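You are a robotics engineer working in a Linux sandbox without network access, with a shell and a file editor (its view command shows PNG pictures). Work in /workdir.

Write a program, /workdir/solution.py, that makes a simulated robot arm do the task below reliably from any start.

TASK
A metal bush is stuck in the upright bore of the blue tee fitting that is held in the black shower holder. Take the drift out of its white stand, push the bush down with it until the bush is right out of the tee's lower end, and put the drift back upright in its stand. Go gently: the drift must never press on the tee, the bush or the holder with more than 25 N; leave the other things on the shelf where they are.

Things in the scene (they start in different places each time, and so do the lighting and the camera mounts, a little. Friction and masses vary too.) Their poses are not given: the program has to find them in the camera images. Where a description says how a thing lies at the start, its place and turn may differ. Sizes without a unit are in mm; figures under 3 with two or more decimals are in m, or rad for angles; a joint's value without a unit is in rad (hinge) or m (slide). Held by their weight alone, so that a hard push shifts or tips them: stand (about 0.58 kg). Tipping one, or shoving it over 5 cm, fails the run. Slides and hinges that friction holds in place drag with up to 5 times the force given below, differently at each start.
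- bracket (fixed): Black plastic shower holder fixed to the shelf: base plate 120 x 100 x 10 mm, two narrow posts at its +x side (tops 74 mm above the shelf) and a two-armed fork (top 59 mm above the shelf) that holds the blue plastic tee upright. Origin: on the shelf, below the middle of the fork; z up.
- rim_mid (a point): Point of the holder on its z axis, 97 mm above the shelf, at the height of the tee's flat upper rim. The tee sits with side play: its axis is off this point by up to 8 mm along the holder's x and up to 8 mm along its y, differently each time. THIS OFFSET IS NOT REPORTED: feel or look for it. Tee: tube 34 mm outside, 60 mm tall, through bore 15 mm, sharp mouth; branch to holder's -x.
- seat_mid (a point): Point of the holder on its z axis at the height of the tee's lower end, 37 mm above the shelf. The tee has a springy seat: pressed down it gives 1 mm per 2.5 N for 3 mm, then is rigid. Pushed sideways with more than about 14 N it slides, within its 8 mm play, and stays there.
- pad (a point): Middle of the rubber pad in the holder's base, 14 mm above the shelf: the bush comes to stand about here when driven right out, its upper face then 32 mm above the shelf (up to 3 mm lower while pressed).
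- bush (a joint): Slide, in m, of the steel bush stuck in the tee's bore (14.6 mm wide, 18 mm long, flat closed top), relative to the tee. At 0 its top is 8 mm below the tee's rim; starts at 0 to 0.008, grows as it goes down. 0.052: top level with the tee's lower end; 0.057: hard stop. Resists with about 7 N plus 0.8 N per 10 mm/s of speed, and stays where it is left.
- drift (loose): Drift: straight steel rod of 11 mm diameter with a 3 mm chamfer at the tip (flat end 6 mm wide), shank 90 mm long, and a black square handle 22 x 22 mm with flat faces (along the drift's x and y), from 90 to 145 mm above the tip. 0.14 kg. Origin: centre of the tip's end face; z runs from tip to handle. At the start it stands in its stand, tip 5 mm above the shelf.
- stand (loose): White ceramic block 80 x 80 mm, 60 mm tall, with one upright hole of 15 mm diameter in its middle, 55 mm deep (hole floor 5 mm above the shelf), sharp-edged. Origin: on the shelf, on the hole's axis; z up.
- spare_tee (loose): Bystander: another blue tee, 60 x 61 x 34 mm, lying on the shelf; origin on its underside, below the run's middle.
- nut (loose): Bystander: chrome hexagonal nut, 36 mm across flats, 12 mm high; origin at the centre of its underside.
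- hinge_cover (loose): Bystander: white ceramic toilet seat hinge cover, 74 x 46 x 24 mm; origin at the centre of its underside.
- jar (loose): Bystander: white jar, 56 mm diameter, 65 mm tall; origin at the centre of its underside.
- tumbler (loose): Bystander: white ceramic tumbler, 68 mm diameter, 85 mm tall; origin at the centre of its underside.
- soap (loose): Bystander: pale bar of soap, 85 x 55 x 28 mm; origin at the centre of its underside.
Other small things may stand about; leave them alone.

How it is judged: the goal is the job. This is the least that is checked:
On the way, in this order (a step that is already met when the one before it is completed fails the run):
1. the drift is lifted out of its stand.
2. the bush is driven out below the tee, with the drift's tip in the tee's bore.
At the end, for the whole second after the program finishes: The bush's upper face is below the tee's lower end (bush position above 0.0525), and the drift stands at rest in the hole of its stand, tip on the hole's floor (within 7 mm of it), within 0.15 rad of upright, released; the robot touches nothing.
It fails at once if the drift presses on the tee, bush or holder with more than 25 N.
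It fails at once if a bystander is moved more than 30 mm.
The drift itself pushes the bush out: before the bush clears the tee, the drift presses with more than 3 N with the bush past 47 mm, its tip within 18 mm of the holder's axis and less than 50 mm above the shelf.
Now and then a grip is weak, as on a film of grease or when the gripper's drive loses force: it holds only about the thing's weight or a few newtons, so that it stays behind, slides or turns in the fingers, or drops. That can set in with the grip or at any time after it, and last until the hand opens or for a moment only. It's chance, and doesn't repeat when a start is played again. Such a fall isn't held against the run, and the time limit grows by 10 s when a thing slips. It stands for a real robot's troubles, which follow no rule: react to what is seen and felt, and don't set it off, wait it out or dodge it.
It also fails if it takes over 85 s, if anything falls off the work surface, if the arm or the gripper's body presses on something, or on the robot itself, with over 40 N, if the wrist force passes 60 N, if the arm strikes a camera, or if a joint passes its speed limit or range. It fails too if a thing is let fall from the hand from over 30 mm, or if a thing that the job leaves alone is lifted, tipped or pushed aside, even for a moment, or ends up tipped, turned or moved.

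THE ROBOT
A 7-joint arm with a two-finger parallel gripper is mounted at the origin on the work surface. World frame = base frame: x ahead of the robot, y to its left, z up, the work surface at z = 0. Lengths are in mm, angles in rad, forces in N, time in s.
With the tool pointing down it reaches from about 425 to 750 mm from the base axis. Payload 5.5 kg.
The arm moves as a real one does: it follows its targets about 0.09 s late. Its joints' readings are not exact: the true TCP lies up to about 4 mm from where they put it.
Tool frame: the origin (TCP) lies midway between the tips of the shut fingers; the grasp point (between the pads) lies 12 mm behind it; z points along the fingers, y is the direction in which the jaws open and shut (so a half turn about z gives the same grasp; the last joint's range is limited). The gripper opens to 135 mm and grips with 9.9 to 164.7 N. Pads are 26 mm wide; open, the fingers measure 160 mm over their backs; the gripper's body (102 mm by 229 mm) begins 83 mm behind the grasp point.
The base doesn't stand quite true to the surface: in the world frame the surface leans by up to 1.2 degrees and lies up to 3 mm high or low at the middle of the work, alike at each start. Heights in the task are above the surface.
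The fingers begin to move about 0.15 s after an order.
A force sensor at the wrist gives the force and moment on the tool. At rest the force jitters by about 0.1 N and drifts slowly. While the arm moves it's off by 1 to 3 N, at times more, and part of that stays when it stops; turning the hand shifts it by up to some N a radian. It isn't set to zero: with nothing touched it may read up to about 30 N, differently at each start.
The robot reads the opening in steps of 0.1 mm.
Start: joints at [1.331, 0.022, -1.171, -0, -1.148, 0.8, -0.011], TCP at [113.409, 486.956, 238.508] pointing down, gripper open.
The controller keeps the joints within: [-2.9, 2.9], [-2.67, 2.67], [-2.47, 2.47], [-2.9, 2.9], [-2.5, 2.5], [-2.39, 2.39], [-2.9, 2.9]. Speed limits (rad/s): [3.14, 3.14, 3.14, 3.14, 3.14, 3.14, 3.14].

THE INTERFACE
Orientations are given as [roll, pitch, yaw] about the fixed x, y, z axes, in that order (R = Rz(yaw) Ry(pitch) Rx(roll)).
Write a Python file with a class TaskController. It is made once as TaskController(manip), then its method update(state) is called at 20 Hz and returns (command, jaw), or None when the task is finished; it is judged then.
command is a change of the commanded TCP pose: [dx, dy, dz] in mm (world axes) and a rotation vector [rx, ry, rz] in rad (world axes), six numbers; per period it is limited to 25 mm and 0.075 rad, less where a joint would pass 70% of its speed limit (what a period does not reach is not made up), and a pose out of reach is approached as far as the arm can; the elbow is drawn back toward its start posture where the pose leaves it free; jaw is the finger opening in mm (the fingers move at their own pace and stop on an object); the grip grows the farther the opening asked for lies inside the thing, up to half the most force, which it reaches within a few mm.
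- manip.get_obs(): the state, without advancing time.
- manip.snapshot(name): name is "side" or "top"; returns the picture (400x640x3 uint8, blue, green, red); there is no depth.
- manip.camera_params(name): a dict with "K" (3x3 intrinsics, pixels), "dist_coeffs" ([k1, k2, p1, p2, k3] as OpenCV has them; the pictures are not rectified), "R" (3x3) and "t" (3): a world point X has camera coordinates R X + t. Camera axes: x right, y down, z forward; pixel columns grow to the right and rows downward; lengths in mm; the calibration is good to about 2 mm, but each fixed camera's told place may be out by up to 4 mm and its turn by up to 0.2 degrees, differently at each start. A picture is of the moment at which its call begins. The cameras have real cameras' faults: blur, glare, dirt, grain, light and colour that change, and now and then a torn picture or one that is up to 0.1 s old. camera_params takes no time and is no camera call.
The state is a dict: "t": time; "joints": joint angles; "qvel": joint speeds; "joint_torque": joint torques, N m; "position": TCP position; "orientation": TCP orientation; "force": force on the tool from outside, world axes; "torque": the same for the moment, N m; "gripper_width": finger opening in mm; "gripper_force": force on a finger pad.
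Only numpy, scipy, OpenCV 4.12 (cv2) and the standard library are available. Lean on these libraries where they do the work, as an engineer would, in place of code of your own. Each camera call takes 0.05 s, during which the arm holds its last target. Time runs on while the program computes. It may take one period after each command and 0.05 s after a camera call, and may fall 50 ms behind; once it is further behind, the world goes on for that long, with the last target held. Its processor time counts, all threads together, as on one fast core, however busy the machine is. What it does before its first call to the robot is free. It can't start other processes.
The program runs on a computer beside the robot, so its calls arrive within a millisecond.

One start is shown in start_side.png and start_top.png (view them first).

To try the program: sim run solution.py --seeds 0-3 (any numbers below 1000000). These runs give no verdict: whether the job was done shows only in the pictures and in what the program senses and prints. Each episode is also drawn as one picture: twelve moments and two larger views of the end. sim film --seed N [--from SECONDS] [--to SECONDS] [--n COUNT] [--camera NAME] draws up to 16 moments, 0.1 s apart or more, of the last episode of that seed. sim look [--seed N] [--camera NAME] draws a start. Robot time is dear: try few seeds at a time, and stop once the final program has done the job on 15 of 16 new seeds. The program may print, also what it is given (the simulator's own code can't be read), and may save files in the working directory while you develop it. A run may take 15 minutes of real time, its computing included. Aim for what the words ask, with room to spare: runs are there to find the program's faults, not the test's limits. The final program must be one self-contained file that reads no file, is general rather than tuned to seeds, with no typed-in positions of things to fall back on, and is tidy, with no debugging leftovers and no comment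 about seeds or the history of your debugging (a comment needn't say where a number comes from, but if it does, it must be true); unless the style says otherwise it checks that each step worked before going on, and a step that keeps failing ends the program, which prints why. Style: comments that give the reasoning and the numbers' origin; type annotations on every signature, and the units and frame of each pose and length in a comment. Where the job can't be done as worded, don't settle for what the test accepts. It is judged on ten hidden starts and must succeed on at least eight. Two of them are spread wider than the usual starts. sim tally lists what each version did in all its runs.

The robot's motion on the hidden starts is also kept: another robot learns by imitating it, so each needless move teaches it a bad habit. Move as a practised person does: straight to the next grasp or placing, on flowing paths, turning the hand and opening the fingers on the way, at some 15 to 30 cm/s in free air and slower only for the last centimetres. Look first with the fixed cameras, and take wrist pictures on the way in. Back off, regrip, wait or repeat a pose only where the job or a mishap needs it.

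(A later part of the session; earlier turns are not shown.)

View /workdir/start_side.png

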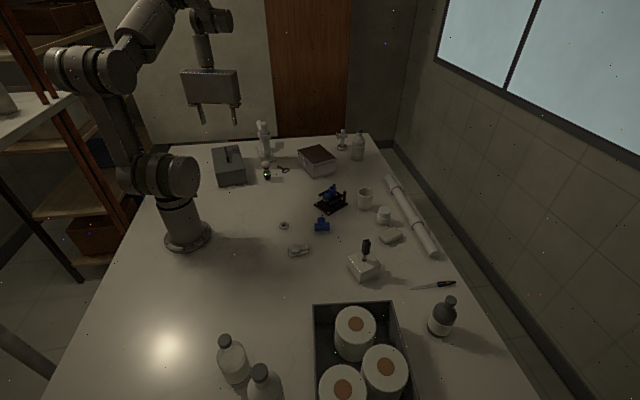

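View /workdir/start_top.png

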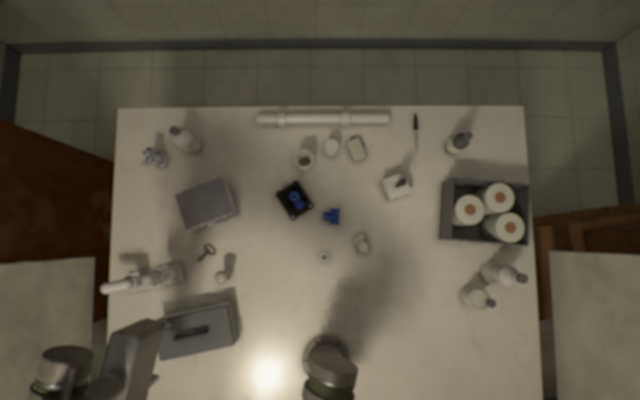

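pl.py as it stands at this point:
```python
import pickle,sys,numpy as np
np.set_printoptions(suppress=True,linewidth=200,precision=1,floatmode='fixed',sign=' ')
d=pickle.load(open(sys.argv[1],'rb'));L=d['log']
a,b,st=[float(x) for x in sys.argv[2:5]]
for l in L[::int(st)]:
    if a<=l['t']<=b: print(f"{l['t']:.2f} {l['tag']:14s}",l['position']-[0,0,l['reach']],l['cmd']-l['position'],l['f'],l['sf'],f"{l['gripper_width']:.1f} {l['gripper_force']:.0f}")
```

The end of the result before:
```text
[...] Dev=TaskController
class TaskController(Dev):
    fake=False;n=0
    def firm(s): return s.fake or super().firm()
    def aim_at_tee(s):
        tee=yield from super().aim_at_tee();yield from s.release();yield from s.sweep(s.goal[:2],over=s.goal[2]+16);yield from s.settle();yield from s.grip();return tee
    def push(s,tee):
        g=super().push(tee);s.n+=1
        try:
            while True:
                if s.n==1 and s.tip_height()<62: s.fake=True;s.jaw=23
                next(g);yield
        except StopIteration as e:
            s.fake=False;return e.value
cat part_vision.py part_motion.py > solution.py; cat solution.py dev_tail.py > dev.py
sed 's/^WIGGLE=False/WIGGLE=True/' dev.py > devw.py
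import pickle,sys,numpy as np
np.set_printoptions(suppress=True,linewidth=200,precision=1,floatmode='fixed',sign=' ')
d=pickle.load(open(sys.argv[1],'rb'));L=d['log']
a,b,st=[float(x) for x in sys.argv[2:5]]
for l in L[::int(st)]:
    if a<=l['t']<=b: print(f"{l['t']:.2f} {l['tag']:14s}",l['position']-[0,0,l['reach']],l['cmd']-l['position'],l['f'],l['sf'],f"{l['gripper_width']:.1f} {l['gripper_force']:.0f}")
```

```bash
cd /workdir && ls -t logs | head -5; for f in $(ls -t logs | head -4); do python3 - <<E
import pickle
d=pickle.load(open('logs/$f','rb'));L=d['log'];print('$f');p=None
print(' '.join('%.1f:%s'%(l['t'],l['tag']) for i,l in enumerate(L) if i==0 or l['tag']!=L[i-1]['tag'])[:1800])
E
done; sim tally | tail -15
```

```text
r20555672.pkl
r20552693.pkl
r20490463.pkl
r20475392.pkl
r18727917.pkl
r20555672.pkl
0.0:reach_/sweep 4.4:reach_/settle/wait 4.5:grip 4.9:grip/until 4.9:aim_at/see_he 5.0:aim_at/releas/until 5.3:aim_at/sweep 5.7:aim_at/settle/wait 5.8:aim_at/settle/until 6.1:aim_at/grip 6.5:aim_at/grip/until 6.6:transf/carry 8.8:transf/carry/settle/wait 8.9:transf/carry/settle/until 9.3:transf/see_he 9.4:transf/enter/descen 11.7:transf/enter/lean 12.0:transf/enter/hop 12.4:transf/enter/hop/settle/wait 12.5:transf/enter/hop/settle/until 12.9:transf/enter/descen 13.3:transf/enter/lean 13.8:transf/enter/hop 14.2:transf/enter/hop/sweep 14.5:drive_/push 16.0:drive_/regrip/wait 16.4:drive_/push 18.0:transf/carry 20.5:transf/carry/settle/wait 20.6:transf/see_he 20.7:transf/enter/descen 22.4:lower/descen 24.9:let_go/releas/until 25.2:let_go/sweep 26.0:
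r20552693.pkl
0.0:reach_/sweep 3.8:reach_/settle/wait 3.9:grip 4.3:grip/until 4.3:aim_at/see_he 4.4:aim_at/releas/until 4.8:aim_at/sweep 5.2:aim_at/settle/wait 5.3:aim_at/settle/until 5.5:aim_at/grip 5.9:aim_at/grip/until 6.0:transf/carry 8.2:transf/carry/settle/wait 8.3:transf/carry/settle/until 8.6:transf/see_he 8.6:transf/enter/descen 11.2:transf/enter/lean 11.5:transf/enter/hop 12.0:transf/enter/hop/sweep 12.2:drive_/push 14.1:drive_/regrip/wait 14.5:drive_/push 17.5:transf/carry 20.1:transf/carry/settle/wait 20.2:transf/see_he 20.2:transf/enter/descen 21.9:lower/descen 23.2:let_go/releas/until 23.5:let_go/sweep 24.3:
r20490463.pkl
0.0:reach_/sweep 3.3:reach_/settle/wait 3.4:reach_/settle/until 3.4:grip 3.8:grip/until 3.9:aim_at/see_he 3.9:transf/carry/wait 4.3:transf/carry 5.0:grip_a/releas/until 5.3:grip_a/sweep 6.3:grip_a/settle/wait 6.4:grip_a/settle/until 6.5:grip_a/grip 6.9:grip_a/grip/until 7.0:transf/carry 7.2:transf/regrip/wait 7.6:transf/carry 9.7:transf/carry/settle/wait 9.8:transf/see_he 9.8:transf/enter/descen 11.2:transf/enter/lean 11.5:transf/enter/hop 11.9:transf/enter/hop/settle/wait 12.0:transf/enter/hop/settle/until 12.3:transf/enter/descen 12.8:transf/enter/lean 13.1:transf/enter/hop 13.6:transf/enter/hop/settle/wait 13.7:transf/enter/hop/settle/until 14.1:transf/enter/lean 14.4:transf/enter/hop 14.7:transf/enter/hop/settle/wait 14.8:transf/enter/descen 15.3:transf/enter/lean 15.6:transf/enter/hop 16.1:transf/enter/hop/settle/wait 16.2:transf/enter/hop/settle/until 16.4:transf/enter/descen 16.7:transf/enter/lean 17.0:transf/enter/hop 17.6:transf/enter/hop/settle/wait 17.7:transf/enter/descen 18.2:transf/enter/lean 18.5:transf/enter/hop 19.0:transf/enter/hop/settle/wait 19.1:transf/enter/hop/settle/until 19.2:transf/enter/descen 19.5:transf/enter/lean 19.8:transf/enter/hop 20.3:transf/enter/hop/settle/wait 20.4:transf/enter/hop/settle/until 20.5:transf/enter/descen 21.0:transf/enter/lean 21.3:transf/enter/hop 21.9:transf/enter/hop/settle/wait 22.0:transf/enter/hop/settle/until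 22.1:transf/enter/descen 22.7:drive_/push 25.3:drive_/sweep 25.5:drive_/settle/wait 25.6:drive_/enter/descen 26.4:drive_/enter/lean 26.7:drive_/enter/hop 27.1:drive_/enter/hop/sweep 27.4:drive_/push 28.7:drive_/sweep 29.0:drive_/settle/wait 29.1:drive_/enter/descen 29.8:drive_/enter/lean 30.1:drive_/enter/hop 30.4:drive_/enter/hop/sweep 30.7:drive_/push 32.0:drive_/sweep 32.2:drive_/settle/wait 32.3:drive_
r20475392.pkl
0.0:reach_/sweep 4.4:reach_/settle/wait 4.5:grip 4.9:grip/until 4.9:aim_at/see_he 5.0:transf/carry/wait 5.4:transf/carry 6.1:grip_a/releas/until 6.4:grip_a/sweep 7.4:grip_a/settle/wait 7.5:grip_a/settle/until 7.7:grip_a/grip 8.1:grip_a/grip/until 8.2:transf/carry 10.4:transf/carry/settle/wait 10.5:transf/see_he 10.6:transf/enter/descen 12.0:transf/enter/lean 12.3:transf/enter/hop 12.8:transf/enter/hop/settle/wait 12.9:transf/enter/hop/settle/until 13.0:transf/enter/descen 13.7:drive_/push 17.5:transf/carry/wait 17.8:transf/carry 18.4:grip_a/releas/until 18.8:grip_a/sweep 19.7:grip_a/settle/wait 19.8:grip_a/grip 20.2:grip_a/grip/until 20.2:transf/carry 22.7:transf/carry/settle/wait 22.8:transf/see_he 22.8:transf/enter/descen 23.9:transf/enter/lean 24.2:transf/enter/hop 24.7:transf/enter/hop/settle/wait 24.8:transf/enter/hop/settle/until 25.1:transf/enter/descen 25.5:transf/enter/lean 25.8:transf/enter/hop 26.3:transf/enter/hop/settle/wait 26.4:transf/enter/hop/settle/until 26.8:transf/enter/lean 28.8:lower/descen 30.0:let_go/releas/until 30.3:let_go/sweep 31.1:
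version 1, probe.py: 2 runs, on seeds 0-1; peak wrist force 0 N, highest fall 0 mm, largest shift of a thing to be left alone 0 mm
version 2, exp.py: 2 runs, on seeds 0-1; peak wrist force 26 N, highest fall 10 mm, largest shift of a thing to be left alone 2 mm
version 3, devw.py: 3 runs, on seeds 2-4; peak wrist force 17 N, highest fall 0 mm, largest shift of a thing to be left alone 0 mm
version 4, devw.py: 5 runs, on seeds 4-8; peak wrist force 17 N, highest fall 0 mm, largest shift of a thing to be left alone 0 mm
version 5, dev.py: 8 runs, on seeds 9-16; peak wrist force 35 N, highest fall 0 mm, largest shift of a thing to be left alone 0 mm
version 6, dev.py: 6 runs, on seeds 10-11,17-20; peak wrist force 17 N, highest fall 0 mm, largest shift of a thing to be left alone 0 mm
version 7, devA.py: 2 runs, on seeds 21-22; peak wrist force 23 N, highest fall 0 mm, largest shift of a thing to be left alone 0 mm
version 8, devB.py: 2 runs, on seeds 23-24; peak wrist force 18 N, highest fall 0 mm, largest shift of a thing to be left alone 0 mm
The program as it stands hasn't run.
```

```bash
cd /workdir && python3 pl.py logs/r20552693.pkl 11.0 17.8 1; echo; python3 pl.py logs/r20490463.pkl 11.0 15.6 1
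```

```text
11.02 transf/enter/descen [ 572.1 -148.3   85.6] [-0.2 -0.5 -2.5] [ 0.0  0.1  0.5] [-0.1 -0.1] 21.6 82
11.07 transf/enter/descen [ 572.1 -148.3   84.8] [-0.1 -0.5 -2.5] [-0.3 -0.0  0.1] [-0.1 -0.1] 21.6 82
11.12 transf/enter/descen [ 572.1 -148.3   84.1] [-0.1 -0.5 -2.5] [-0.4 -0.1  1.3] [-0.1 -0.1] 21.6 82
11.17 transf/enter/descen [ 572.1 -148.3   83.4] [-0.1 -0.5 -2.6] [-0.0 -0.0  2.5] [-0.2 -0.0] 21.6 82
11.22 transf/enter/lean [ 572.1 -148.3   82.8] [-0.1 -0.5 -1.1] [-0.3  0.1  4.1] [-0.3  0.1] 21.6 82
11.27 transf/enter/lean [ 572.1 -148.3   82.3] [-0.2 -0.5 -0.6] [-0.6 -0.1  4.3] [-0.4  0.1] 21.6 82
11.32 transf/enter/lean [ 572.1 -148.3   82.3] [-0.3 -0.5 -0.6] [-0.4 -0.1  5.3] [-0.6  0.1] 21.6 82
11.37 transf/enter/lean [ 572.1 -148.3   82.3] [-0.4 -0.4 -0.6] [-0.4 -0.1  5.2] [-0.6  0.1] 21.6 82
11.42 transf/enter/lean [ 572.1 -148.3   82.3] [-0.4 -0.4 -0.5] [-0.5 -0.1  5.1] [-0.6  0.1] 21.6 82
11.47 transf/enter/lean [ 572.1 -148.3   82.2] [-0.5 -0.4 -0.5] [-0.5 -0.1  4.9] [-0.5  0.1] 21.6 82
11.52 transf/enter/hop [ 572.1 -148.3   82.2] [-0.5 -0.4 -0.1] [-0.5  0.1  5.2] [-0.5  0.1] 21.6 82
11.57 transf/enter/hop [ 572.1 -148.3   82.2] [-0.5 -0.4  1.8] [-0.5  0.3  5.1] [-0.5  0.2] 21.6 82
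11.62 transf/enter/hop [ 572.1 -148.3   82.2] [-0.5 -0.4  3.9] [-0.4 -0.1  5.0] [-0.5  0.2] 21.6 82
11.67 transf/enter/hop [ 572.1 -148.3   82.2] [-0.5 -0.4  4.5] [-0.5  0.0  5.2] [-0.6  0.1] 21.6 82
11.72 transf/enter/hop [ 572.2 -148.3   82.3] [-0.4 -0.0  4.4] [-0.2  0.1  3.7] [-0.7  0.1] 21.6 82
11.77 transf/enter/hop [ 572.4 -148.4   83.1] [ 0.1  1.8  3.7] [-1.6 -0.2  2.5] [-1.6  0.1] 21.6 82
11.82 transf/enter/hop [ 572.4 -148.4   83.8] [ 1.1  4.2  2.9] [-0.6 -0.8  0.9] [-0.9 -0.4] 21.6 82
11.87 transf/enter/hop [ 572.2 -148.3   84.7] [ 1.8  5.4  2.1] [ 0.0 -0.4 -0.2] [-0.5 -0.3] 21.6 82
11.92 transf/enter/hop [ 572.3 -147.8   85.6] [ 1.7  5.0  1.1] [-0.8 -1.5 -0.0] [-1.3 -1.2] 21.6 82
11.97 transf/enter/hop/sweep [ 572.4 -146.6   86.4] [ 1.5  3.4  0.3] [-2.6 -2.3 -0.5] [-2.9 -2.5] 21.6 82
12.02 transf/enter/hop/sweep [ 572.4 -145.8   87.0] [ 0.9  0.8 -0.3] [-3.3 -3.9 -1.5] [-3.5 -4.2] 21.6 82
12.07 transf/enter/hop/sweep [ 572.5 -145.6   87.3] [ 0.0 -1.7 -0.6] [-3.4 -4.3 -1.4] [-3.8 -4.7] 21.6 82
12.12 transf/enter/hop/sweep [ 572.5 -145.6   87.5] [-0.3 -2.7 -0.8] [-3.4 -4.4 -1.0] [-3.9 -4.7] 21.6 82
12.17 transf/enter/hop/sweep [ 572.5 -145.7   87.5] [-0.3 -2.6 -0.8] [-3.4 -3.8 -0.8] [-3.8 -4.2] 21.6 82
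12.22 drive_/push    [ 572.3 -146.2   87.5] [-0.5 -2.3 -1.5] [-3.2 -3.0 -0.5] [-3.3 -2.9] 21.6 82
12.27 drive_/push    [ 572.3 -146.5   87.5] [-0.7 -2.2 -2.3] [-2.8 -2.1 -0.6] [-3.0 -2.2] 21.6 82
12.32 drive_/push    [ 572.2 -146.7   87.5] [-0.8 -2.2 -3.0] [-2.3 -1.7 -0.5] [-2.8 -1.7] 21.6 82
12.37 drive_/push    [ 572.2 -146.9   87.5] [-1.0 -2.0 -3.8] [-2.1 -1.0 -0.6] [-2.4 -1.1] 21.6 82
12.42 drive_/push    [ 572.1 -147.2   87.5] [-1.0 -1.8 -4.5] [-1.7 -0.7 -0.1] [-1.9 -0.7] 21.6 82
12.47 drive_/push    [ 572.0 -147.5   87.4] [-0.9 -1.5 -5.2] [-0.8 -0.7  1.2] [-0.9 -0.5] 21.6 82
12.52 drive_/push    [ 571.3 -147.6   86.6] [-0.3 -1.4 -5.1] [ 0.3  0.1 -0.0] [-0.0 -0.0] 21.6 82
12.57 drive_/push    [ 571.1 -147.7   85.2] [ 0.0 -1.3 -4.5] [-0.3 -0.2 -0.4] [-0.1  0.0] 21.6 82
12.62 drive_/push    [ 571.3 -148.0   83.9] [-0.2 -1.0 -3.9] [-0.1  0.1  1.7] [-0.2  0.2] 21.6 82
12.67 drive_/push    [ 571.3 -148.1   79.3] [-0.2 -0.9 -3.4] [-0.5  0.5  4.4] [-0.3  0.7] 21.6 82
12.72 drive_/push    [ 571.3 -148.2   78.3] [-0.2 -0.7 -3.1] [-0.5  0.9  6.2] [-0.3  1.0] 21.6 82
12.77 drive_/push    [ 571.3 -148.3   77.9] [-0.3 -0.6 -3.1] [-0.7  1.0 12.2] [-1.1  1.5] 21.6 82
12.82 drive_/push    [ 571.3 -148.3   77.6] [-0.4 -0.4 -3.1] [-0.9  1.2 12.5] [-1.2  1.6] 21.6 82
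12.87 drive_/push    [ 571.2 -148.3   77.2] [-0.4 -0.4 -3.1] [-0.8  1.5 12.5] [-1.2  1.6] 21.6 82
12.92 drive_/push    [ 571.2 -148.3   76.9] [-0.5 -0.3 -3.1] [-1.1  1.4 12.1] [-1.2  1.6] 21.6 82
12.97 drive_/push    [ 571.2 -148.3   76.6] [-0.5 -0.2 -3.2] [-1.0  1.7 12.3] [-1.1  1.6] 21.6 82
13.02 drive_/push    [ 571.2 -148.3   76.2] [-0.6 -0.1 -3.4] [-0.9  1.4 12.0] [-1.1  1.6] 21.6 82
13.07 drive_/push    [ 571.1 -148.3   75.9] [-0.6  0.0 -3.8] [-1.0  1.1 12.5] [-1.0  1.6] 21.6 82
13.12 drive_/push    [ 571.1 -148.3   75.4] [-0.6  0.1 -4.3] [-1.1  1.4 12.7] [-1.0  1.6] 21.6 82
13.17 drive_/push    [ 571.1 -148.3   74.9] [-0.7  0.2 -4.9] [-0.6  1.5 12.9] [-1.0  1.6] 21.6 82
13.22 drive_/push    [ 571.1 -148.3   74.1] [-0.7  0.3 -5.4] [-0.9  1.5 13.4] [-0.9  1.6] 21.6 82
13.27 drive_/push    [ 571.0 -148.3   73.1] [-0.7  0.4 -5.7] [-0.4  1.3 13.7] [-0.8  1.6] 21.6 82
13.32 drive_/push    [ 571.0 -148.3   72.0] [-0.7  0.5 -5.8] [-0.9  1.2 13.8] [-0.7  1.6] 21.6 82
13.37 drive_/push    [ 570.9 -148.2   70.8] [-0.7  0.6 -5.8] [-0.3  1.6 13.4] [-0.6  1.6] 21.6 82
13.42 drive_/push    [ 570.9 -148.2   69.6] [-0.7  0.6 -5.9] [  0.1   1.3  14.4] [-0.4  1.5] 21.6 82
13.47 drive_/push    [ 570.9 -148.2   68.3] [-0.7  0.7 -5.9] [-0.2  1.2 13.7] [-0.3  1.5] 21.6 82
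13.52 drive_/push    [ 570.8 -148.2   67.1] [-0.6  0.8 -5.9] [  0.2   1.3  13.9] [-0.1  1.5] 21.6 82
13.57 drive_/push    [ 570.8 -148.2   65.9] [-0.6  0.9 -5.9] [-0.1  1.2 13.4] [ 0.1  1.5] 21.6 82
13.62 drive_/push    [ 570.7 -148.2   64.6] [-0.5  0.9 -5.9] [  0.2   1.5  13.7] [ 0.3  1.4] 21.6 82
13.67 drive_/push    [ 570.7 -148.2   63.4] [-0.5  1.0 -5.9] [  0.5   1.2  13.5] [ 0.5  1.4] 21.6 82
13.72 drive_/push    [ 570.7 -148.2   62.1] [-0.4  1.1 -5.9] [  0.6   1.1  13.8] [ 0.7  1.4] 21.6 82
13.77 drive_/push    [ 570.6 -148.2   60.9] [-0.3  1.1 -5.9] [  0.7   1.0  14.0] [ 0.9  1.4] 21.6 82
13.82 drive_/push    [ 570.6 -148.2   59.6] [-0.2  1.2 -5.9] [  1.1   0.7  14.3] [ 1.1  1.3] 21.6 82
13.87 drive_/push    [ 570.6 -148.2   58.4] [-0.1  1.3 -5.9] [  1.7   0.9  14.3] [ 1.3  1.3] 21.6 82
13.92 drive_/push    [ 570.6 -148.2   57.1] [ 0.0  1.4 -5.9] [  0.8   1.2  14.3] [ 1.5  1.2] 21.6 82
13.97 drive_/push    [ 570.1 -148.1   55.5] [ 0.5  1.3 -5.6] [-0.6  0.2  1.3] [-0.1  0.0] 22.6 0
14.02 drive_/push    [ 569.5 -147.9   53.8] [ 1.1  1.1 -5.1] [-0.5 -0.6  1.5] [-0.1  0.0] 22.8 0
14.07 drive_/regrip/wait [ 569.2 -147.9   52.3] [ 1.4  1.1  1.0] [-0.0 -0.2  1.3] [-0.0 -0.0] 22.9 0
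14.12 drive_/regrip/wait [ 569.1 -147.8   51.1] [ 1.5  1.0  2.2] [ 0.0 -0.1 -0.9] [-0.0  0.0] 22.9 0
14.17 drive_/regrip/wait [ 569.2 -147.9   51.2] [ 1.4  1.0  2.1] [-0.1 -0.0  0.9] [-0.1  0.0] 22.9 0
14.22 drive_/regrip/wait [ 569.2 -147.9   51.2] [ 1.4  1.0  2.1] [ 0.5  0.0  1.7] [ 0.1 -0.0] 22.9 0
14.27 drive_/regrip/wait [ 569.2 -147.9   51.2] [ 1.4  1.0  2.1] [ 0.4  0.1  1.8] [ 0.1 -0.1] 26.7 0
14.32 drive_/regrip/wait [ 569.2 -147.9   51.2] [ 1.4  1.0  2.1] [ 0.3 -0.1  1.6] [ 0.1 -0.0] 28.9 0
14.37 drive_/regrip/wait [ 569.2 -147.8   51.2] [ 1.4  0.9  2.1] [ 0.2 -0.0  1.3] [ 0.1 -0.0] 25.2 0
14.42 drive_/regrip/wait [ 569.6 -147.5   51.6] [ 1.0  0.7  1.7] [-0.9 -0.5  0.6] [-0.7 -0.7] 21.6 82
14.47 drive_/push    [ 570.0 -147.4   58.6] [ 0.5  0.5  0.5] [-0.1 -1.8 -0.0] [-0.6 -1.7] 21.6 82
14.52 drive_/push    [ 570.4 -147.3   59.0] [ 0.1  0.2 -0.6] [-0.6 -2.4 -0.2] [-0.9 -2.4] 21.6 82
14.57 drive_/push    [ 570.4 -147.2   59.0] [-0.0 -0.1 -1.4] [-1.0 -2.6 -0.7] [-1.0 -2.8] 21.6 82
14.62 drive_/push    [ 570.5 -147.2   59.1] [-0.1 -0.3 -2.2] [-0.8 -3.1 -0.6] [-1.0 -2.9] 21.6 82
14.67 drive_/push    [ 570.5 -147.2   59.1] [-0.2 -0.6 -3.0] [-0.9 -2.8 -0.5] [-1.0 -2.9] 21.6 82
14.72 drive_/push    [ 570.7 -147.3   59.1] [-0.6 -0.7 -3.8] [-1.3 -2.7 -0.0] [-1.3 -2.8] 21.6 82
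14.77 drive_/push    [ 571.0 -147.4   59.2] [-1.0 -0.8 -4.6] [-1.3 -2.8 -0.1] [-1.3 -2.7] 21.6 82
14.82 drive_/push    [ 571.1 -147.4   59.2] [-1.2 -1.0 -5.3] [-2.0 -2.6 -0.3] [-1.8 -2.6] 21.6 82
14.87 drive_/push    [ 571.0 -147.3   58.8] [-1.1 -1.3 -5.7] [-0.1 -3.0  1.1] [-0.4 -2.9] 21.6 82
14.92 drive_/push    [ 570.5 -147.2   57.9] [-0.5 -1.6 -5.5] [ 0.5 -3.0  1.7] [ 0.2 -3.2] 21.8 82
14.97 drive_/push    [ 570.2 -147.1   57.0] [-0.3 -2.0 -5.2] [-0.0 -3.4  4.0] [ 0.0 -3.1] 21.6 82
15.02 drive_/push    [ 570.3 -147.2   56.0] [-0.4 -2.1 -4.8] [-1.0 -2.8  6.6] [-1.0 -2.8] 21.6 82
15.07 drive_/push    [ 570.3 -147.2   55.2] [-0.6 -2.3 -4.3] [-1.4 -2.6 13.9] [-1.6 -2.6] 21.6 82
15.12 drive_/push    [ 570.3 -147.2   54.6] [-0.7 -2.5 -3.9] [-0.9 -2.7 13.7] [-1.3 -2.7] 21.6 82
15.17 drive_/push    [ 570.3 -147.2   54.0] [-0.8 -2.7 -3.7] [-0.6 -2.8 13.7] [-1.2 -2.8] 21.6 82
15.22 drive_/push    [ 570.3 -147.2   53.6] [-0.9 -3.0 -3.8] [-0.9 -3.0 13.8] [-1.1 -2.9] 21.6 82
15.27 drive_/push    [ 570.3 -147.2   53.2] [-0.9 -3.2 -4.1] [-0.6 -2.7 13.7] [-1.0 -2.9] 21.6 82
15.32 drive_/push    [ 570.2 -147.2   52.8] [-1.0 -3.4 -4.5] [-0.8 -2.9 14.2] [-1.0 -3.0] 21.6 82
15.37 drive_/push    [ 570.3 -147.2   52.2] [-1.1 -3.6 -5.0] [-1.0 -3.2 14.5] [-1.3 -2.9] 21.6 82
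15.42 drive_/push    [ 570.3 -147.2   51.5] [-1.3 -3.8 -5.5] [-1.3 -3.1 14.6] [-1.6 -2.9] 21.6 82
15.47 drive_/push    [ 570.3 -147.2   50.5] [-1.4 -4.0 -5.9] [-1.2 -1.8 15.1] [-1.5 -2.6] 21.6 82
15.52 drive_/push    [ 570.2 -147.5   49.4] [-1.4 -3.9 -5.9] [-0.8 -1.9 15.5] [-1.1 -1.6] 21.6 82
15.57 drive_/push    [ 570.1 -147.6   48.1] [-1.3 -3.7 -5.9] [-0.8 -1.1 15.2] [-0.8 -0.8] 21.6 82
15.62 drive_/push    [ 570.1 -147.8   46.8] [-1.3 -3.6 -5.9] [-0.4 -0.8 14.6] [-0.6 -0.3] 21.6 82
15.67 drive_/push    [ 570.1 -147.8   45.5] [-1.3 -3.6 -5.9] [-0.1 -0.5 15.0] [-0.5 -0.4] 21.6 82
15.72 drive_/push    [ 570.1 -147.9   44.3] [-1.3 -3.5 -5.9] [-0.4 -0.8 14.6] [-0.5 -0.4] 21.6 82
15.77 drive_/push    [ 570.1 -147.9   43.1] [-1.3 -3.5 -5.9] [-0.3 -0.9 15.4] [-0.6 -0.5] 21.6 82
15.82 drive_/push    [ 570.1 -147.9   41.9] [-1.3 -3.5 -6.0] [-0.3 -1.0 15.4] [-0.6 -0.5] 21.6 82
15.87 drive_/push    [ 570.1 -147.9   40.7] [-1.3 -3.6 -6.0] [-0.5 -1.5 14.7] [-0.7 -1.0] 21.6 82
15.92 drive_/push    [ 570.1 -147.9   39.5] [-1.4 -3.6 -6.0] [-0.6 -1.8 14.6] [-0.8 -1.1] 21.6 82
15.97 drive_/push    [ 570.1 -147.9   38.3] [-1.4 -3.7 -6.1] [-0.9 -1.8 15.0] [-0.8 -1.2] 21.6 82
16.02 drive_/push    [ 570.1 -147.9   37.1] [-1.4 -3.7 -5.9] [-1.1 -1.5 14.7] [-0.9 -1.2] 21.6 82
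16.07 drive_/push    [ 570.1 -147.9   35.9] [-1.5 -3.8 -5.7] [-0.9 -2.0 15.2] [-0.9 -1.4] 21.6 82
16.12 drive_/push    [ 570.1 -147.9   34.8] [-1.5 -3.9 -5.3] [-1.1 -2.2 14.9] [-0.9 -1.4] 21.6 82
16.17 drive_/push    [ 570.0 -147.9   33.8] [-1.5 -4.0 -5.0] [-1.0 -2.5 14.8] [-0.9 -1.6] 21.6 82
16.22 drive_/push    [ 570.0 -148.1   32.9] [-1.5 -3.8 -4.7] [-0.6 -1.4 14.2] [-0.6 -1.0] 21.6 82
16.27 drive_/push    [ 570.0 -148.2   32.1] [-1.5 -3.7 -4.4] [-0.2 -0.6 13.7] [-0.3 -0.3] 21.6 82
16.32 drive_/push    [ 569.9 -148.3   31.4] [-1.4 -3.6 -4.0] [-0.1 -0.4 13.1] [-0.1  0.1] 21.6 82
16.37 drive_/push    [ 569.9 -148.3   30.9] [-1.4 -3.6 -3.9] [-0.1 -0.1 12.9] [-0.1  0.2] 21.6 82
16.42 drive_/push    [ 569.9 -148.3   30.5] [-1.4 -3.6 -3.8] [ 0.1 -0.2 13.1] [-0.1  0.2] 21.6 82
16.47 drive_/push    [ 569.9 -148.3   30.1] [-1.4 -3.6 -3.7] [ 0.3 -0.3 13.0] [-0.1  0.2] 21.6 82
16.52 drive_/push    [ 569.9 -148.3   29.8] [-1.4 -3.6 -3.7] [-0.1 -0.3 13.0] [-0.1  0.2] 21.6 82
16.57 drive_/push    [ 569.9 -148.3   29.5] [-1.4 -3.6 -3.7] [-0.3 -0.6 13.3] [-0.1  0.2] 21.6 82
16.62 drive_/push    [ 569.9 -148.3   29.3] [-1.4 -3.6 -3.7] [-0.2 -0.4 13.1] [-0.2  0.2] 21.6 82
16.67 drive_/push    [ 569.9 -148.3   29.0] [-1.4 -3.6 -3.7] [-0.4 -0.4 13.2] [-0.2  0.1] 21.6 82
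16.72 drive_/push    [ 569.9 -148.3   28.7] [-1.4 -3.6 -3.7] [-0.3 -0.6 13.1] [-0.2  0.1] 21.6 82
16.77 drive_/push    [ 569.9 -148.4   28.5] [-1.4 -3.6 -3.8] [-0.4 -0.5 13.4] [-0.2  0.1] 21.6 82
16.82 drive_/push    [ 569.9 -148.3   28.2] [-1.4 -3.6 -3.8] [-0.2 -0.3 13.2] [-0.3  0.1] 21.6 82
16.87 drive_/push    [ 569.9 -148.4   28.0] [-1.4 -3.6 -3.8] [-0.3 -0.7 13.3] [-0.3  0.1] 21.6 82
16.92 drive_/push    [ 569.9 -148.4   27.7] [-1.4 -3.6 -3.8] [-0.4 -0.7 13.1] [-0.3  0.1] 21.6 82
16.97 drive_/push    [ 569.9 -148.4   27.4] [-1.4 -3.5 -3.9] [-0.3 -0.4 13.2] [-0.3  0.0] 21.6 82
17.02 drive_/push    [ 569.9 -148.4   27.2] [-1.4 -3.5 -3.9] [-0.4 -0.7 13.0] [-0.4 -0.4] 21.6 82
17.07 drive_/push    [ 569.9 -148.4   26.9] [-1.4 -3.6 -3.9] [-0.5 -0.7 13.1] [-0.4 -0.4] 21.6 82
17.12 drive_/push    [ 569.9 -148.4   26.6] [-1.4 -3.6 -3.9] [-0.4 -0.7 13.2] [-0.4 -0.4] 21.6 82
17.17 drive_/push    [ 569.9 -148.4   26.4] [-1.4 -3.5 -4.0] [-0.2 -0.9 13.0] [-0.5 -0.4] 21.6 82
17.22 drive_/push    [ 569.9 -148.4   26.1] [-1.4 -3.5 -4.0] [-0.2 -0.7 13.2] [-0.5 -0.5] 21.6 82
17.27 drive_/push    [ 569.9 -148.4   25.8] [-1.4 -3.5 -4.0] [-0.3 -1.0 13.1] [-0.5 -0.5] 21.6 82
17.32 drive_/push    [ 569.9 -148.4   25.6] [-1.4 -3.5 -4.1] [-0.7 -0.9 13.1] [-0.5 -0.5] 21.6 82
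17.37 drive_/push    [ 569.9 -148.4   25.3] [-1.4 -3.5 -4.1] [-0.8 -0.9 13.0] [-0.6 -0.5] 21.6 82
17.42 drive_/push    [ 569.9 -148.4   25.1] [-1.4 -3.5 -4.1] [-0.8 -1.2 13.0] [-0.6 -0.5] 21.6 82
17.47 drive_/push    [ 569.9 -148.4   24.8] [-1.4 -3.6 -4.1] [-0.6 -1.2 14.4] [-0.7 -0.5] 21.6 82
17.52 transf/carry   [ 569.9 -148.4   29.0] [-1.5 -3.5  1.1] [-1.1 -0.9 18.4] [-1.3 -0.3] 21.6 82
17.57 transf/carry   [ 570.0 -148.4   29.0] [-1.5 -3.5  1.9] [-1.5 -0.6 18.8] [-1.5 -0.2] 21.6 82
17.62 transf/carry   [ 569.9 -148.4   29.0] [-1.5 -3.5  3.8] [-1.3 -0.6 18.6] [-1.4 -0.2] 21.6 82
17.67 transf/carry   [ 570.1 -148.4   29.2] [-1.7 -3.5  7.0] [-3.2 -0.3  9.4] [-2.6 -0.5] 21.6 82
17.72 transf/carry   [ 570.7 -148.6   29.9] [-2.2 -3.3 11.4] [-1.3 -1.3  3.5] [-1.6 -1.1] 21.6 82
17.77 transf/carry   [ 571.1 -148.7   31.8] [-2.7 -3.2 16.2] [-1.1 -1.0 -1.7] [-1.2 -1.2] 21.6 82

11.02 transf/enter/descen [640.0 -65.2  98.2] [-0.2 -0.3 -2.6] [-0.2  0.2 -0.2] [-0.0  0.0] 21.5 82
11.07 transf/enter/descen [640.0 -65.2  97.4] [-0.2 -0.3 -2.6] [ 0.3  0.3  0.3] [-0.0  0.0] 21.5 82
11.12 transf/enter/descen [640.1 -65.2  96.7] [-0.2 -0.3 -2.6] [ 0.0  0.0  2.0] [-0.2 -0.0] 21.5 82
11.17 transf/enter/lean [640.1 -65.2  96.1] [-0.3 -0.3 -1.2] [-0.2  0.1  3.1] [-0.4 -0.0] 21.5 82
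11.22 transf/enter/lean [640.1 -65.2  95.6] [-0.3 -0.3 -0.8] [-0.4 -0.2  4.0] [-0.5 -0.1] 21.5 82
11.27 transf/enter/lean [640.1 -65.2  95.5] [-0.4 -0.3 -0.7] [-0.6 -0.4  4.6] [-0.5 -0.0] 21.5 82
11.32 transf/enter/lean [640.1 -65.2  95.5] [-0.4 -0.3 -0.8] [-0.4 -0.0  4.5] [-0.4 -0.1] 21.5 82
11.37 transf/enter/lean [640.0 -65.2  95.5] [-0.3 -0.3 -0.8] [ 0.0 -0.2  4.2] [-0.2 -0.1] 21.5 82
11.42 transf/enter/lean [640.0 -65.2  95.5] [-0.3 -0.3 -0.9] [-0.0 -0.3  4.4] [-0.1 -0.2] 21.5 82
11.47 transf/enter/hop [640.0 -65.2  95.5] [-0.3 -0.3 -0.5] [ 0.0 -0.2  4.3] [ 0.0 -0.2] 21.5 82
11.52 transf/enter/hop [640.0 -65.2  95.5] [-0.3 -0.3  1.4] [ 0.2 -0.1  4.6] [ 0.1 -0.3] 21.5 82
11.57 transf/enter/hop [640.0 -65.2  95.5] [-0.3 -0.3  3.7] [ 0.4 -0.3  4.2] [ 0.1 -0.3] 21.5 82
11.62 transf/enter/hop [640.0 -65.2  95.5] [-0.2 -0.3  4.5] [ 0.3 -0.2  4.6] [ 0.2 -0.3] 21.5 82
11.67 transf/enter/hop [640.0 -65.2  95.6] [-0.2  0.1  4.4] [-0.3 -0.1  2.8] [-0.3 -0.2] 21.5 82
11.72 transf/enter/hop [640.6 -65.2  96.5] [-0.2  1.9  3.5] [ 0.1 -0.2  1.7] [-0.5  0.1] 21.5 82
11.77 transf/enter/hop [641.1 -65.3  97.5] [ 0.2  4.3  2.5] [ 0.5 -0.2 -0.4] [ 0.0  0.0] 21.5 82
11.82 transf/enter/hop [640.7 -65.2  98.6] [ 0.9  5.4  1.4] [ 0.4 -0.2 -0.4] [-0.1  0.0] 21.5 82
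11.87 transf/enter/hop [640.6 -64.6 100.0] [ 1.0  4.9  0.0] [-0.2 -0.8  0.2] [-0.1 -0.1] 21.5 82
11.92 transf/enter/hop/settle/wait [640.9 -63.4 101.2] [ 0.8  3.6 -1.2] [-0.0 -0.1  1.0] [-0.1  0.1] 21.5 82
11.97 transf/enter/hop/settle/wait [641.0 -62.4 102.1] [ 0.6  2.7 -2.1] [-0.1  0.2  0.4] [-0.0  0.1] 21.5 82
12.02 transf/enter/hop/settle/until [641.1 -61.8 102.6] [ 0.5  2.1 -2.6] [-0.2  0.0  0.0] [-0.1  0.1] 21.5 82
12.07 transf/enter/hop/settle/until [641.2 -61.3 102.9] [ 0.5  1.6 -2.9] [-0.3 -0.3 -0.1] [-0.1  0.0] 21.5 82
12.12 transf/enter/hop/settle/until [641.2 -60.9 103.0] [ 0.5  1.2 -3.0] [ 0.3 -0.1  0.7] [ 0.1  0.0] 21.5 82
12.17 transf/enter/hop/settle/until [641.1 -60.5 102.6] [ 0.5  0.8 -2.6] [ 0.0  0.1  0.1] [-0.0  0.1] 21.5 82
12.22 transf/enter/hop/settle/until [641.0 -60.2 102.0] [ 0.7  0.5 -2.0] [-0.2 -0.2 -0.0] [-0.0  0.0] 21.5 82
12.27 transf/enter/hop/settle/until [640.9 -59.9 101.6] [ 0.8  0.2 -1.6] [ 0.0 -0.1 -0.4] [-0.1  0.1] 21.5 82
12.32 transf/enter/descen [640.8 -59.7 101.2] [ 0.8 -0.0 -2.0] [-0.0 -0.3 -0.3] [-0.0  0.0] 21.5 82
12.37 transf/enter/descen [640.8 -59.5 100.9] [ 0.9 -0.2 -2.4] [-0.0 -0.0 -0.4] [-0.1  0.0] 21.5 82
12.42 transf/enter/descen [640.8 -59.4 100.7] [ 0.9 -0.3 -3.0] [-0.2 -0.3 -0.0] [-0.0  0.0] 21.5 82
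12.47 transf/enter/descen [640.8 -59.3 100.6] [ 0.9 -0.4 -3.7] [-0.7  0.0 -0.2] [-0.3  0.1] 21.5 82
12.52 transf/enter/descen [641.2 -59.3 100.7] [ 0.5 -0.4 -4.5] [ 0.3 -0.1  0.0] [ 0.0 -0.0] 21.5 82
12.57 transf/enter/descen [641.5 -59.3 100.8] [ 0.2 -0.4 -5.3] [ 0.1 -0.2  0.4] [ 0.0  0.0] 21.5 82
12.62 transf/enter/descen [641.5 -59.3 100.6] [ 0.2 -0.5 -5.9] [ 0.3 -0.3  0.9] [ 0.0  0.0] 21.5 82
12.67 transf/enter/descen [640.8 -59.2  99.6] [ 0.9 -0.6 -5.6] [ 0.3 -0.2  0.2] [ 0.1  0.0] 21.5 82
12.72 transf/enter/descen [640.6 -59.1  98.2] [ 1.1 -0.6 -5.0] [-0.3  0.1  0.4] [-0.2  0.0] 21.5 82
12.77 transf/enter/descen [641.0 -59.2  96.9] [ 0.7 -0.6 -4.4] [-0.2 -0.2  1.6] [-0.4  0.1] 21.5 82
12.82 transf/enter/lean [641.1 -59.2  95.6] [ 0.4 -0.5 -1.1] [-0.7 -0.1  4.1] [-0.9  0.1] 21.5 82
12.87 transf/enter/lean [641.2 -59.2  94.6] [ 0.2 -0.5 -0.1] [-1.1  0.2  5.0] [-1.1  0.1] 21.5 82
12.92 transf/enter/lean [641.2 -59.2  94.7] [-0.2 -0.5  0.0] [-1.1  0.1  6.7] [-1.3  0.2] 21.5 82
12.97 transf/enter/lean [641.2 -59.2  94.6] [-0.4 -0.4  0.2] [-1.1  0.3  6.6] [-1.3  0.2] 21.5 82
13.02 transf/enter/lean [641.2 -59.2  94.6] [-0.6 -0.4  0.3] [-1.0  0.1  6.1] [-1.3  0.2] 21.5 82
13.07 transf/enter/lean [641.2 -59.2  94.6] [-0.8 -0.4  0.6] [-0.6 -0.0  6.7] [-0.9  0.1] 21.5 82
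13.12 transf/enter/hop [641.0 -59.2  94.3] [-0.6 -0.4  1.3] [-0.5 -0.2  9.5] [-0.4 -0.3] 21.5 82
13.17 transf/enter/hop [641.0 -59.2  94.3] [-0.6 -0.4  3.2] [-0.1 -0.3  9.7] [-0.2 -0.4] 21.5 82
13.22 transf/enter/hop [641.0 -59.2  94.3] [-0.6 -0.4  4.5] [-0.4 -0.4 10.1] [-0.2 -0.4] 21.5 82
13.27 transf/enter/hop [641.0 -59.2  94.3] [-0.6 -0.7  4.5] [-0.1 -0.2 10.0] [-0.3 -0.3] 21.5 82
13.32 transf/enter/hop [641.0 -59.2  94.3] [-1.0 -2.4  4.5] [-0.3 -0.3 10.1] [-0.2 -0.3] 21.5 82
13.37 transf/enter/hop [641.0 -59.2  94.3] [-1.6 -5.5  4.6] [-0.3 -0.1 10.2] [-0.2 -0.4] 21.5 82
13.42 transf/enter/hop [641.0 -59.2  94.3] [-2.3 -9.0  4.5] [-0.3 -0.1 10.0] [-0.2 -0.3] 21.5 82
13.47 transf/enter/hop [640.9 -59.9  94.2] [ -2.7 -10.6   4.6] [-0.3  2.5  9.1] [-0.5  2.2] 21.5 82
13.52 transf/enter/hop [640.7 -61.9  94.3] [-2.7 -9.3  4.5] [  0.7   2.6  10.8] [ 0.5  2.9] 21.5 82
13.57 transf/enter/hop [640.5 -64.2  94.3] [-2.4 -7.0  4.5] [-0.0  2.5 12.2] [ 0.1  3.1] 21.5 82
13.62 transf/enter/hop/settle/wait [640.3 -65.7  94.3] [-2.3 -5.5  4.5] [  0.2   2.2  12.4] [ 0.1  3.0] 21.5 82
13.67 transf/enter/hop/settle/wait [640.3 -66.4  94.3] [-2.2 -4.8  4.5] [-0.0  2.7 12.4] [ 0.0  3.3] 21.5 82
13.72 transf/enter/hop/settle/until [640.3 -66.6  94.3] [-2.2 -4.6  4.5] [  0.1   2.7  12.5] [ 0.1  3.1] 21.5 82
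13.77 transf/enter/hop/settle/until [640.3 -66.6  94.3] [-2.2 -4.6  4.5] [  0.0   3.0  12.5] [ 0.1  3.1] 21.5 82
13.82 transf/enter/hop/settle/until [640.3 -66.6  94.3] [-2.2 -4.6  4.5] [  0.1   2.8  12.5] [ 0.1  3.1] 21.5 82
13.87 transf/enter/hop/settle/until [640.3 -66.6  94.3] [-2.2 -4.6  4.5] [  0.0   2.8  12.5] [ 0.1  3.1] 21.5 82
13.92 transf/enter/hop/settle/until [640.3 -66.6  94.3] [-2.2 -4.6  4.5] [  0.2   2.7  12.3] [ 0.1  3.1] 21.5 82
13.97 transf/enter/hop/settle/until [640.3 -66.6  94.3] [-2.2 -4.6  4.5] [  0.1   2.8  12.7] [ 0.1  3.1] 21.5 82
14.02 transf/enter/hop/settle/until [640.3 -66.6  94.3] [-2.2 -4.6  4.5] [  0.1   2.6  12.6] [ 0.1  3.1] 21.5 82
14.07 transf/enter/hop/settle/until [640.3 -66.6  94.3] [-2.2 -4.6  4.5] [  0.0   2.8  12.2] [ 0.1  3.1] 21.5 82
14.12 transf/enter/lean [640.3 -66.6  94.3] [-2.2 -4.2  4.8] [  0.1   3.0  12.4] [ 0.1  3.1] 21.5 82
14.17 transf/enter/lean [640.3 -66.6  94.3] [-2.2 -3.8  5.1] [  0.2   2.7  12.4] [ 0.1  3.1] 21.5 82
14.22 transf/enter/lean [640.3 -66.6  94.3] [-2.1 -3.4  5.4] [-0.0  2.8 12.4] [ 0.1  3.1] 21.5 82
14.27 transf/enter/lean [640.3 -66.6  94.3] [-2.1 -3.0  5.7] [-0.1  2.7 12.7] [ 0.1  3.1] 21.5 82
14.32 transf/enter/lean [640.3 -66.6  94.3] [-2.1 -2.6  6.0] [  0.4   2.6  12.5] [ 0.1  3.1] 21.5 82
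14.37 transf/enter/lean [640.3 -66.6  94.3] [-2.1 -2.2  6.3] [  0.1   2.9  12.4] [ 0.1  3.1] 21.5 82
14.42 transf/enter/hop [640.3 -66.6  94.3] [-1.8 -2.0  5.7] [  0.1   2.8  12.4] [ 0.1  3.1] 21.5 82
14.47 transf/enter/hop [640.2 -66.6  94.3] [-0.3 -1.1  4.6] [  0.1   2.9  12.5] [ 0.1  3.1] 21.5 82
14.52 transf/enter/hop [640.3 -66.6  94.3] [ 2.3  0.5  4.5] [  0.1   3.0  12.3] [ 0.1  3.1] 21.5 82
14.57 transf/enter/hop [640.4 -66.6  94.5] [ 4.4  1.9  4.3] [-0.6  0.9  5.6] [-0.4  1.4] 21.5 82
14.62 transf/enter/hop [641.9 -66.0  95.4] [ 3.8  1.9  3.4] [-1.8 -0.2  4.2] [-1.7 -0.3] 21.5 82
14.67 transf/enter/hop [644.1 -65.2  95.9] [ 1.6  1.0  2.9] [-0.2 -0.2  2.8] [-0.7 -0.3] 21.5 82
14.72 transf/enter/hop/settle/wait [645.5 -64.4  96.4] [ 0.2  0.2  2.4] [-0.2 -0.0  1.9] [-0.3 -0.2] 21.5 82
14.77 transf/enter/hop/settle/wait [646.0 -64.0  96.9] [-0.3 -0.1  1.9] [-0.1 -0.2  1.1] [-0.1 -0.1] 21.5 82
14.82 transf/enter/descen [646.1 -63.9  97.4] [-0.3 -0.3  0.7] [ 0.0  0.1  0.1] [-0.0 -0.0] 21.5 82
14.87 transf/enter/descen [646.0 -63.9  97.7] [-0.3 -0.3 -0.4] [-0.2 -0.3  0.3] [-0.0  0.0] 21.5 82
14.92 transf/enter/descen [646.0 -63.9  97.8] [-0.2 -0.3 -1.2] [-0.2 -0.2 -0.4] [-0.0  0.0] 21.5 82
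14.97 transf/enter/descen [645.9 -63.8  97.7] [-0.2 -0.3 -1.9] [-0.1 -0.3  0.1] [-0.0  0.0] 21.5 82
15.02 transf/enter/descen [645.9 -63.9  97.7] [-0.2 -0.3 -2.7] [-0.2 -0.1 -0.3] [-0.0  0.0] 21.5 82
15.07 transf/enter/descen [645.9 -63.9  97.7] [-0.2 -0.3 -3.4] [ 0.0 -0.3 -0.1] [-0.1  0.0] 21.5 82
15.12 transf/enter/descen [645.9 -63.9  97.7] [-0.2 -0.3 -4.2] [-0.4 -0.3 -0.1] [-0.1  0.0] 21.5 82
15.17 transf/enter/descen [645.9 -63.9  97.8] [-0.2 -0.3 -4.9] [-0.0 -0.3  0.0] [-0.0  0.0] 21.5 82
15.22 transf/enter/descen [645.7 -63.8  97.3] [ 0.1 -0.3 -5.3] [ 0.6 -0.4  0.6] [ 0.2  0.0] 21.5 82
15.27 transf/enter/descen [645.0 -63.8  96.3] [ 0.7 -0.4 -5.0] [-0.6 -0.4  3.0] [ 0.2 -0.1] 21.5 82
15.32 transf/enter/lean [645.2 -63.8  95.1] [ 0.5 -0.4 -1.0] [ 0.0  0.2  5.4] [-0.3  0.0] 21.5 82
15.37 transf/enter/lean [645.4 -63.8  94.3] [ 0.0 -0.4  0.2] [-0.8 -0.1 13.7] [-1.3 -0.2] 21.5 82
15.42 transf/enter/lean [645.5 -63.8  94.3] [-0.3 -0.4  0.5] [-1.4 -0.3 13.5] [-1.4 -0.1] 21.5 82
15.47 transf/enter/lean [645.5 -63.8  94.3] [-0.5 -0.4  0.7] [-1.4 -0.2 13.4] [-1.4 -0.1] 21.5 82
15.52 transf/enter/lean [645.5 -63.8  94.3] [-0.8 -0.4  1.0] [-1.3 -0.1 13.4] [-1.4 -0.0] 21.5 82
15.57 transf/enter/lean [645.4 -63.8  94.3] [-1.1 -0.4  1.3] [-1.4 -0.1 13.4] [-1.4 -0.0] 21.5 82
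```

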